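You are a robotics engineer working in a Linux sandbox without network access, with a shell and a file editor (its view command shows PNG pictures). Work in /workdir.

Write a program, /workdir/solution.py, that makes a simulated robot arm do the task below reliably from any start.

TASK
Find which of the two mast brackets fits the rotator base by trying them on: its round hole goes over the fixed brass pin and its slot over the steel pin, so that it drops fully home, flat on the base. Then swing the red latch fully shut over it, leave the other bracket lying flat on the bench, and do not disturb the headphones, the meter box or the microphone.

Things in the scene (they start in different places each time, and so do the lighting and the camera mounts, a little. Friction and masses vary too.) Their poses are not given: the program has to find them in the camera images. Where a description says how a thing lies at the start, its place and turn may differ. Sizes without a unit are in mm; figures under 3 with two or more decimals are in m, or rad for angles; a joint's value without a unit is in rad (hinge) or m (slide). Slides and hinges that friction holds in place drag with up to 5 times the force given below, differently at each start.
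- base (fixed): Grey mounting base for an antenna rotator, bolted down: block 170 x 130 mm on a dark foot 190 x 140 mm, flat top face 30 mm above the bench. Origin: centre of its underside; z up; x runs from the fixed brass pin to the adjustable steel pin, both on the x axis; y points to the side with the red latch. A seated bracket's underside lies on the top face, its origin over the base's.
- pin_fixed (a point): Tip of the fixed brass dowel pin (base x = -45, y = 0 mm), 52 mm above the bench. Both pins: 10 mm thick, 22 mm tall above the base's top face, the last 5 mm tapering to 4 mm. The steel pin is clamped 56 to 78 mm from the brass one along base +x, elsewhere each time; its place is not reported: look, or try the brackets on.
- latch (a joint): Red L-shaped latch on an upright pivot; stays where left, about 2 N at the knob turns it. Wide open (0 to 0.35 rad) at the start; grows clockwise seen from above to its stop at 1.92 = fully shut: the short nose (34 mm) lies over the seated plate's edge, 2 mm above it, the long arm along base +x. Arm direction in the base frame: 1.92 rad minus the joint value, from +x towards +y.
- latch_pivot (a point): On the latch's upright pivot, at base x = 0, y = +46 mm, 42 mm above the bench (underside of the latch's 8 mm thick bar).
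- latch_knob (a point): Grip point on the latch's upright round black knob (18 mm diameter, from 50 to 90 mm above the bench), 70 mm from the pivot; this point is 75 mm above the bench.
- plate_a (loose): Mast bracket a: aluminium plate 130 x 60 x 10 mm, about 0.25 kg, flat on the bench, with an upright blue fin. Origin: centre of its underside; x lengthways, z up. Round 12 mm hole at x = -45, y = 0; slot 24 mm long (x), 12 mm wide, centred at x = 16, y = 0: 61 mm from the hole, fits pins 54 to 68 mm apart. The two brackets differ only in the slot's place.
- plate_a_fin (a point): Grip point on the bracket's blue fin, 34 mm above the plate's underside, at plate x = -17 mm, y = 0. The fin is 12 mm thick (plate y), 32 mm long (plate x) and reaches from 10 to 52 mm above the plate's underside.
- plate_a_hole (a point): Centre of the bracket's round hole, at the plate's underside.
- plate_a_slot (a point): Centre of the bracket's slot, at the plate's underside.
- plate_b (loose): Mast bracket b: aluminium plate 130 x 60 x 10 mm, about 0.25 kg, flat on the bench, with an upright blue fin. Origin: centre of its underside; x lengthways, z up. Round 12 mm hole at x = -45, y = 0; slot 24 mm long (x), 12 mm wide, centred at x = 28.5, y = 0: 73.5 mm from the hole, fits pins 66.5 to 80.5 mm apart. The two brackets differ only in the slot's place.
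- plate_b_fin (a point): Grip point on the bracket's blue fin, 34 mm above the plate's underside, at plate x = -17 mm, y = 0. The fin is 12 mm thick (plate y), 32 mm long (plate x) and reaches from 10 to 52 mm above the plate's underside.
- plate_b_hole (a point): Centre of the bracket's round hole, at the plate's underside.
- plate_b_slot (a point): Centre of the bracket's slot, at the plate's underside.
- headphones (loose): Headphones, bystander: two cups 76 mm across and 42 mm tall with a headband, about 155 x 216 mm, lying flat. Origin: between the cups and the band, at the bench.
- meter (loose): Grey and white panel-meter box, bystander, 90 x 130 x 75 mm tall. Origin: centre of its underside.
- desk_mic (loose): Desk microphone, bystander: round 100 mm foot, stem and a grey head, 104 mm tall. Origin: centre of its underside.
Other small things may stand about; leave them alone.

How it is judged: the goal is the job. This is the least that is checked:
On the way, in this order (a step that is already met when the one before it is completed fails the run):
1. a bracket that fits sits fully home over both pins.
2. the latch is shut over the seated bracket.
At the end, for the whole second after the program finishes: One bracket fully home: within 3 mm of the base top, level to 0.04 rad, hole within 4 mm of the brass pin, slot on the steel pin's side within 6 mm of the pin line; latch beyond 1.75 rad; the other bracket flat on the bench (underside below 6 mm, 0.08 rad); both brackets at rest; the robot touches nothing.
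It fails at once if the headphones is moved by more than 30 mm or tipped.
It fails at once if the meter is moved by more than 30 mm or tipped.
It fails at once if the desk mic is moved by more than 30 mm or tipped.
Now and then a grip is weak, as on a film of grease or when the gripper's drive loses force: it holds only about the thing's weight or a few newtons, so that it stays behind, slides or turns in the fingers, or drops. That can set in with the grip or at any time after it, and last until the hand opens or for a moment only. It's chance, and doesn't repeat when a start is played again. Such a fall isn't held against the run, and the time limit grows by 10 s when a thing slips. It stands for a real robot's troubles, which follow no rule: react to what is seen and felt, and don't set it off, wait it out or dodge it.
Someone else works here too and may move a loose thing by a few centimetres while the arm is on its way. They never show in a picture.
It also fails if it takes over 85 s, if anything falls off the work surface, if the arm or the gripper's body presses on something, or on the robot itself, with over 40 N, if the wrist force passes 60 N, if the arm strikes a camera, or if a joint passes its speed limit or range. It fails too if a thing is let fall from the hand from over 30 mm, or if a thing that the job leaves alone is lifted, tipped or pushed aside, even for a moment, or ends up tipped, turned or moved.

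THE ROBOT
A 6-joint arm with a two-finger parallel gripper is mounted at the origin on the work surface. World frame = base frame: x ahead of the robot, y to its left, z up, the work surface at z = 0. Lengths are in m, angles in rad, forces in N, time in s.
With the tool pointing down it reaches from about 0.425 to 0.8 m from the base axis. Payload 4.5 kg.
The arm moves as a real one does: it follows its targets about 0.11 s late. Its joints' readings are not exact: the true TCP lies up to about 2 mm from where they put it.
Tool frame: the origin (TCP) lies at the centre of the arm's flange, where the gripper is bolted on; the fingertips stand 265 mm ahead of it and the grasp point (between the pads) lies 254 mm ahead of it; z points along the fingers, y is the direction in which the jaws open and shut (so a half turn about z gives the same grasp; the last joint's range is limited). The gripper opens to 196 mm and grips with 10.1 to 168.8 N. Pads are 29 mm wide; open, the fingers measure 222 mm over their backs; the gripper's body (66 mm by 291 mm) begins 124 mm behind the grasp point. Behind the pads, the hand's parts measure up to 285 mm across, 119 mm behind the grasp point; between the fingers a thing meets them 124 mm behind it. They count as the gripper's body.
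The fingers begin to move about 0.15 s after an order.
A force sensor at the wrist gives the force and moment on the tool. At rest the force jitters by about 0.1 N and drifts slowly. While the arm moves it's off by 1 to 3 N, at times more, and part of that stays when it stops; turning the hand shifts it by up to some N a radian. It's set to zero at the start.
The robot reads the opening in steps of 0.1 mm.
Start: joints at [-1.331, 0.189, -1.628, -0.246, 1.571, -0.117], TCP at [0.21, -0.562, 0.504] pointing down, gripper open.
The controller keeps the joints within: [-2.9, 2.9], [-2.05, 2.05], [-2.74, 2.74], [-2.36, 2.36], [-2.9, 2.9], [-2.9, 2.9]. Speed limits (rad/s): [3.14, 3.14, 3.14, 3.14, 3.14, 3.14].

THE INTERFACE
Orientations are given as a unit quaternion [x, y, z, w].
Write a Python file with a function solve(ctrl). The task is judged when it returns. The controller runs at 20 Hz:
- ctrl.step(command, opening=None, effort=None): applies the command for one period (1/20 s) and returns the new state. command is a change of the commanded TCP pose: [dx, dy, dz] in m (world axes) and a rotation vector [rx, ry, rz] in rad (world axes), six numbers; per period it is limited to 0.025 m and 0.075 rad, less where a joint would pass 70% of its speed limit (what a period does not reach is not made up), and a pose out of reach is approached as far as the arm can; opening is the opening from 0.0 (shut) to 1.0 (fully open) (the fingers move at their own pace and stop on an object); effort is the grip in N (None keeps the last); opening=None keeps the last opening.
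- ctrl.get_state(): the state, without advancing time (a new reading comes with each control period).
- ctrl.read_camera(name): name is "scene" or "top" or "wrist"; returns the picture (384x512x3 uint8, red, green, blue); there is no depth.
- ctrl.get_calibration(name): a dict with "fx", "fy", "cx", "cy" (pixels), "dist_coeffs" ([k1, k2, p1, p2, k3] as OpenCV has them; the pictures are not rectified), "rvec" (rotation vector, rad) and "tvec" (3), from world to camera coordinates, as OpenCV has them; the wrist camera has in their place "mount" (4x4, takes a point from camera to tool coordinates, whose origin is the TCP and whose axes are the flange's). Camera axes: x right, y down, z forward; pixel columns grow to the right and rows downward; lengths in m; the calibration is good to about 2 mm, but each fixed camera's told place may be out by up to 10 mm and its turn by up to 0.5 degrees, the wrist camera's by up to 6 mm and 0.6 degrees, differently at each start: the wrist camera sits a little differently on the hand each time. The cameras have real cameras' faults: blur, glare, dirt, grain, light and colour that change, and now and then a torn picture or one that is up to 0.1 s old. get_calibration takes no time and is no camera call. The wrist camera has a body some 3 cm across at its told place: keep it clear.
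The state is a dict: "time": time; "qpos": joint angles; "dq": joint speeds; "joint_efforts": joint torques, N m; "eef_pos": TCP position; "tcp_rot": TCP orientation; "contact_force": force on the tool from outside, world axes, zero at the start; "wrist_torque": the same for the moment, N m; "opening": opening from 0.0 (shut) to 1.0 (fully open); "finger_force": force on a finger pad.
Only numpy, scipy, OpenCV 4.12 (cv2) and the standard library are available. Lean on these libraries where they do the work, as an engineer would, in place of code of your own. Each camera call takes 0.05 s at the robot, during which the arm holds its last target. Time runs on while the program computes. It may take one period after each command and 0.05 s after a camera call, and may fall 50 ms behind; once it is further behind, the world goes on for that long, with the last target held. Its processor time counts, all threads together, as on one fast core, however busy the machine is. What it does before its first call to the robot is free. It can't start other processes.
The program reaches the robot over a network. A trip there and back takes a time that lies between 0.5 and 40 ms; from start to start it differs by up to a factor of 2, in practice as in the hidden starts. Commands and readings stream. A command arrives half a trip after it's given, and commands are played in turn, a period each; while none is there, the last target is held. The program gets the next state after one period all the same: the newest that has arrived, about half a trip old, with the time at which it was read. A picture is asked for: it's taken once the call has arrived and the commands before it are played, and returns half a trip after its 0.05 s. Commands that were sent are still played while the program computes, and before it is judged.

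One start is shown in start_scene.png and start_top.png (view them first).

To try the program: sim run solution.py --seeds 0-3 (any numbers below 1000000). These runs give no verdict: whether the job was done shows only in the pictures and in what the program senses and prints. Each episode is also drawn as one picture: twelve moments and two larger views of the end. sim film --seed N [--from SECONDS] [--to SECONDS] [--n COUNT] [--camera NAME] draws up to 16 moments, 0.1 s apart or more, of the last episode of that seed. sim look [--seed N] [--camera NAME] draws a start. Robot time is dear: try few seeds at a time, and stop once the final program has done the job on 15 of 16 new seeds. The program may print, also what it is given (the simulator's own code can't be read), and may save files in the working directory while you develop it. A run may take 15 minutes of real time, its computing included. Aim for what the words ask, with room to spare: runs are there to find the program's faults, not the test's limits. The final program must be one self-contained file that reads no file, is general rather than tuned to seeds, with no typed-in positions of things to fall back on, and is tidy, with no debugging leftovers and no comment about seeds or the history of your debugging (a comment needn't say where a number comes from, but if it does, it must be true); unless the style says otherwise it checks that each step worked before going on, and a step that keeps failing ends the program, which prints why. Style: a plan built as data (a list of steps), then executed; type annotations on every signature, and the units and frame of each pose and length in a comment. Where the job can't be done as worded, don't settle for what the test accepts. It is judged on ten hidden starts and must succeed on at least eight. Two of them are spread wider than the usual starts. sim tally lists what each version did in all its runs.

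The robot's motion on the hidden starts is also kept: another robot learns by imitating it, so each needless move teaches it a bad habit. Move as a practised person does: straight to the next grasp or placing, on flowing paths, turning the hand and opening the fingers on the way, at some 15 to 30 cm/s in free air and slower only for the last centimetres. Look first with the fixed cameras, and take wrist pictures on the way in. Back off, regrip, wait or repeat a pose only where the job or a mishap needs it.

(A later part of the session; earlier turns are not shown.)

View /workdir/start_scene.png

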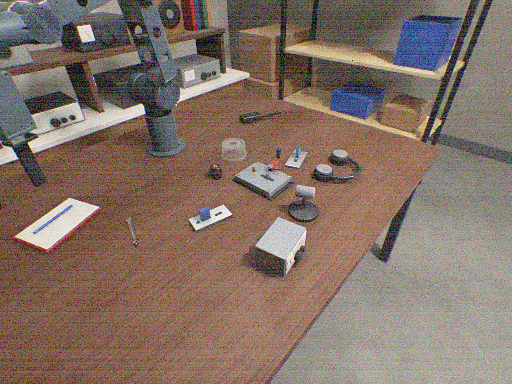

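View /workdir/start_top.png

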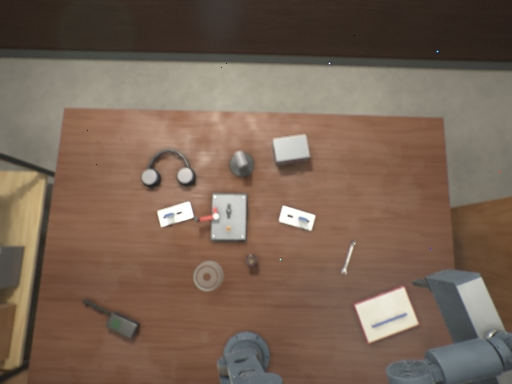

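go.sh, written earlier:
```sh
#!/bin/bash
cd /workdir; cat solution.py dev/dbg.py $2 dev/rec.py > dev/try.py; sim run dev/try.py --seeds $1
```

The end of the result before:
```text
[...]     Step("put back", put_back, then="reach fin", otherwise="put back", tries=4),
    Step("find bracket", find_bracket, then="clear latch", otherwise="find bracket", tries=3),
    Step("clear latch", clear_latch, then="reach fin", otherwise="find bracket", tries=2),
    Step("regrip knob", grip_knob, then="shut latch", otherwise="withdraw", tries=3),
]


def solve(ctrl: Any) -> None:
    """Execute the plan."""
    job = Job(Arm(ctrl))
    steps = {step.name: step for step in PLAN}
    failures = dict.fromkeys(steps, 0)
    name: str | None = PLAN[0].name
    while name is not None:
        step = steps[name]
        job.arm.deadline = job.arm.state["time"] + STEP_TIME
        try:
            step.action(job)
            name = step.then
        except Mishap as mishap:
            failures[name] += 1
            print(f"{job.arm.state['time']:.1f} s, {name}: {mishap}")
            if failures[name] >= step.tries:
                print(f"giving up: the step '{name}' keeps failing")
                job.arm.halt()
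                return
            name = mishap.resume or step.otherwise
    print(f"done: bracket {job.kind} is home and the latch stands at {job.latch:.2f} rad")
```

```bash
cd /workdir && python3 - <<'E'
import ast,re
src=open('solution.py').read(); t=ast.parse(src)
names=[]
for n in ast.walk(t):
    if isinstance(n,(ast.FunctionDef,ast.ClassDef)): names.append(n.name)
    if isinstance(n,ast.FunctionDef):
        if n.returns is None: print('no return',n.name)
        for a in n.args.args:
            if a.annotation is None and a.arg!='self': print('no ann',n.name,a.arg)
for n in t.body:
    if isinstance(n,ast.Assign): names+= [x.id for x in n.targets if isinstance(x,ast.Name)]
    if isinstance(n,(ast.Import,ast.ImportFrom)): names+=[a.asname or a.name for a in n.names]
for k in names:
    if len(re.findall(r'\b'+k+r'\b',src))<2: print('unused',k)
print(max(map(len,src.splitlines())), [l for l in src.splitlines() if 'seed' in l.lower() or 'debug' in l.lower()])
E
sim run solution.py --seeds 100-103 2>&1 | tail -40
```

```text
unused annotations
119 []
seed 100: ran (13.94 s, 0.17 s of it while the program computed)
  peaks (forces smoothed over 0.04 s; joint_speed as a share of its limit): {'wrist_N': 11.43, 'joint_speed': 0.54}
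  printed:
    the pins look 77.6 mm apart: trying bracket b first
    done: bracket b is home and the latch stands at 1.92 rad
seed 101: ran (17.35 s, 0.17 s of it while the program computed)
  peaks (forces smoothed over 0.04 s; joint_speed as a share of its limit): {'wrist_N': 11.84, 'joint_speed': 0.39}
  printed:
    the pins look 63.8 mm apart: trying bracket a first
    done: bracket a is home and the latch stands at 1.92 rad
seed 102: ran (18.57 s, 0.24 s of it while the program computed)
  peaks (forces smoothed over 0.04 s; joint_speed as a share of its limit): {'wrist_N': 14.6, 'joint_speed': 0.4}; upsets: ['plate_a was moved 26 mm at 13.3 s']
  printed:
    the pins look 73.5 mm apart: trying bracket b first
    4.3 s, carry: the bracket slid or turned in the fingers
    done: bracket b is home and the latch stands at 1.92 rad
seed 103: ran (17.67 s, 0.24 s of it while the program computed)
  peaks (forces smoothed over 0.04 s; joint_speed as a share of its limit): {'wrist_N': 17.64, 'joint_speed': 0.42}; upsets: ['plate_a was moved 18 mm at 1.5 s']
  printed:
    the pins look 75.9 mm apart: trying bracket b first
    done: bracket b is home and the latch stands at 1.92 rad
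seed 100 drawn, picture: /workdir/pics/film_56_100.png
seed 101 drawn, picture: /workdir/pics/film_56_101.png
seed 102 drawn, picture: /workdir/pics/film_56_102.png
seed 103 drawn, picture: /workdir/pics/film_56_103.png
4 run
```

View /workdir/pics/film_56_102.png

```bash
cd /workdir && cat dev/go.sh dev/dbg.py dev/rec.py dev/show.py
```

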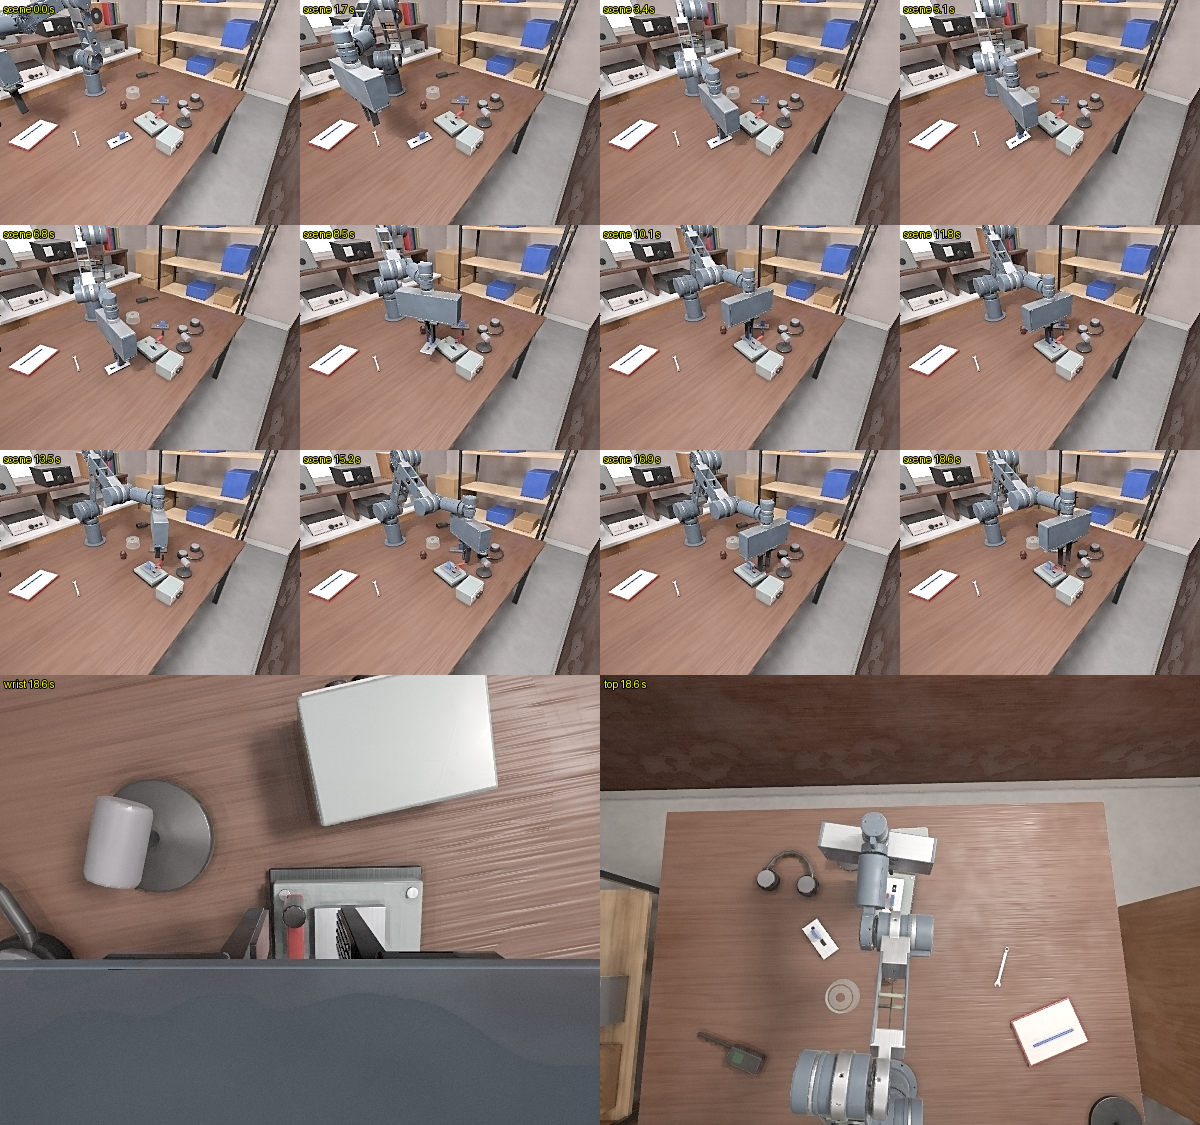

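```text
#!/bin/bash
cd /workdir; cat solution.py dev/dbg.py $2 dev/rec.py > dev/try.py; python3 dev/try.py && sim run dev/try.py --seeds $1


import sys as _sys
_fe=fit_edges
_J=[]
def fit_edges(view,edges,guess,prior,*a,**k):
    f=_fe(view,edges,guess,prior,*a,**k)
    fr=_sys._getframe(1); who=fr.f_code.co_name
    if who=='track_base': return f
    if who=='track': who=fr.f_back.f_code.co_name
    if who not in('<genexpr>','locate','search_plate') and _J:
        T=f.frame
        if who=='measure_grip': T=np.linalg.inv(fr.f_locals['hand'])@T
        arm=_J[0].arm
        print(f"  {arm.state['time']:.2f} {who}{len(edges)} {(T[:3,3]*1e3).round(1)} rpy {Rotation.from_matrix(T[:3,:3]).as_euler('xyz').round(3)} sup {f.support:.2f} sp {(f.spread[[0,1,5]]*1e3).round(1)} z {arm.target[2]*1e3:.0f} dr {arm.drift:.3f}")
    return f
_fl=find_latch
def find_latch(v,b):
    r=_fl(v,b)
    if _sys._getframe(1).f_code.co_name!='survey': print('  latch',np.round(r,2))
    return r
def _wrap(st):
    def act(job):
        _J[:]=[job]; print(f"{job.arm.state['time']:.2f} > {st.name}", f"h {job.arm.hand[2,3]*1e3:.1f} gh {job.grip_height*1e3:.1f} latch {job.latch:.2f} twist {job.arm.state['qpos'][5]:.2f}"); st.action(job)
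    return Step(st.name,act,st.then,st.otherwise,st.tries)
PLAN=[_wrap(s) for s in PLAN]
np.set_printoptions(suppress=True)
_sp=search_plate
def search_plate(*a):
    f=_sp(*a)
    print('  FOUND',None if f is None else ((f.frame[:3,3]*1e3).round(1),Rotation.from_matrix(f.frame[:3,:3]).as_euler('xyz').round(2),round(f.support,2)))
    return f


_solve = solve
class _Rec:
    def __init__(s,c): s.c=c; s.log=[]; s.pics=[]
    def get_state(s): return s.c.get_state()
    def get_calibration(s,n): return s.c.get_calibration(n)
    def read_camera(s,n):
        a=s.c.get_state(); im=s.c.read_camera(n); s.pics.append((n,im,a,s.c.get_state(),len(s.log))); return im
    def step(s,cmd,opening=None,effort=None):
        o,e=_inject(s,opening,effort) if '_inject' in globals() else (opening,effort)
        st=s.c.step(cmd,opening=o,effort=e); s.log.append((np.array(cmd),opening,effort,st)); return st
def solve(ctrl):
    import pickle,time,os
    r=_Rec(ctrl)
    try: _solve(r)
    finally:
        cal={n:ctrl.get_calibration(n) for n in ('top','scene','wrist')}
        f='data/run_%d.pkl'%(abs(cal['top']['tvec'][0]+cal['top']['rvec'][0])*1e7%1e5); print('log',f)
        pickle.dump((cal,r.log,r.pics),open(f,'wb'))
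import sys,pickle,cv2,numpy as np
cal,log,pics=pickle.load(open(f'data/run_{sys.argv[1]}.pkl','rb'))
w=[]
for i,(n,im,a,b,k) in enumerate(pics):
    if len(sys.argv)>2 and not float(sys.argv[2])<=a['time']<=float(sys.argv[3]): continue
    m=np.ascontiguousarray(im[20:300,56:456,::-1]); cv2.putText(m,f"{i} {n} {a['time']:.2f}",(2,14),0,.5,(0,255,0)); w.append(m)
w=w[:35];w+=[w[0]*0]*(-len(w)%5)
cv2.imwrite('pics/m.png',np.vstack([np.hstack(w[i:i+5]) for i in range(0,len(w),5)]))
```

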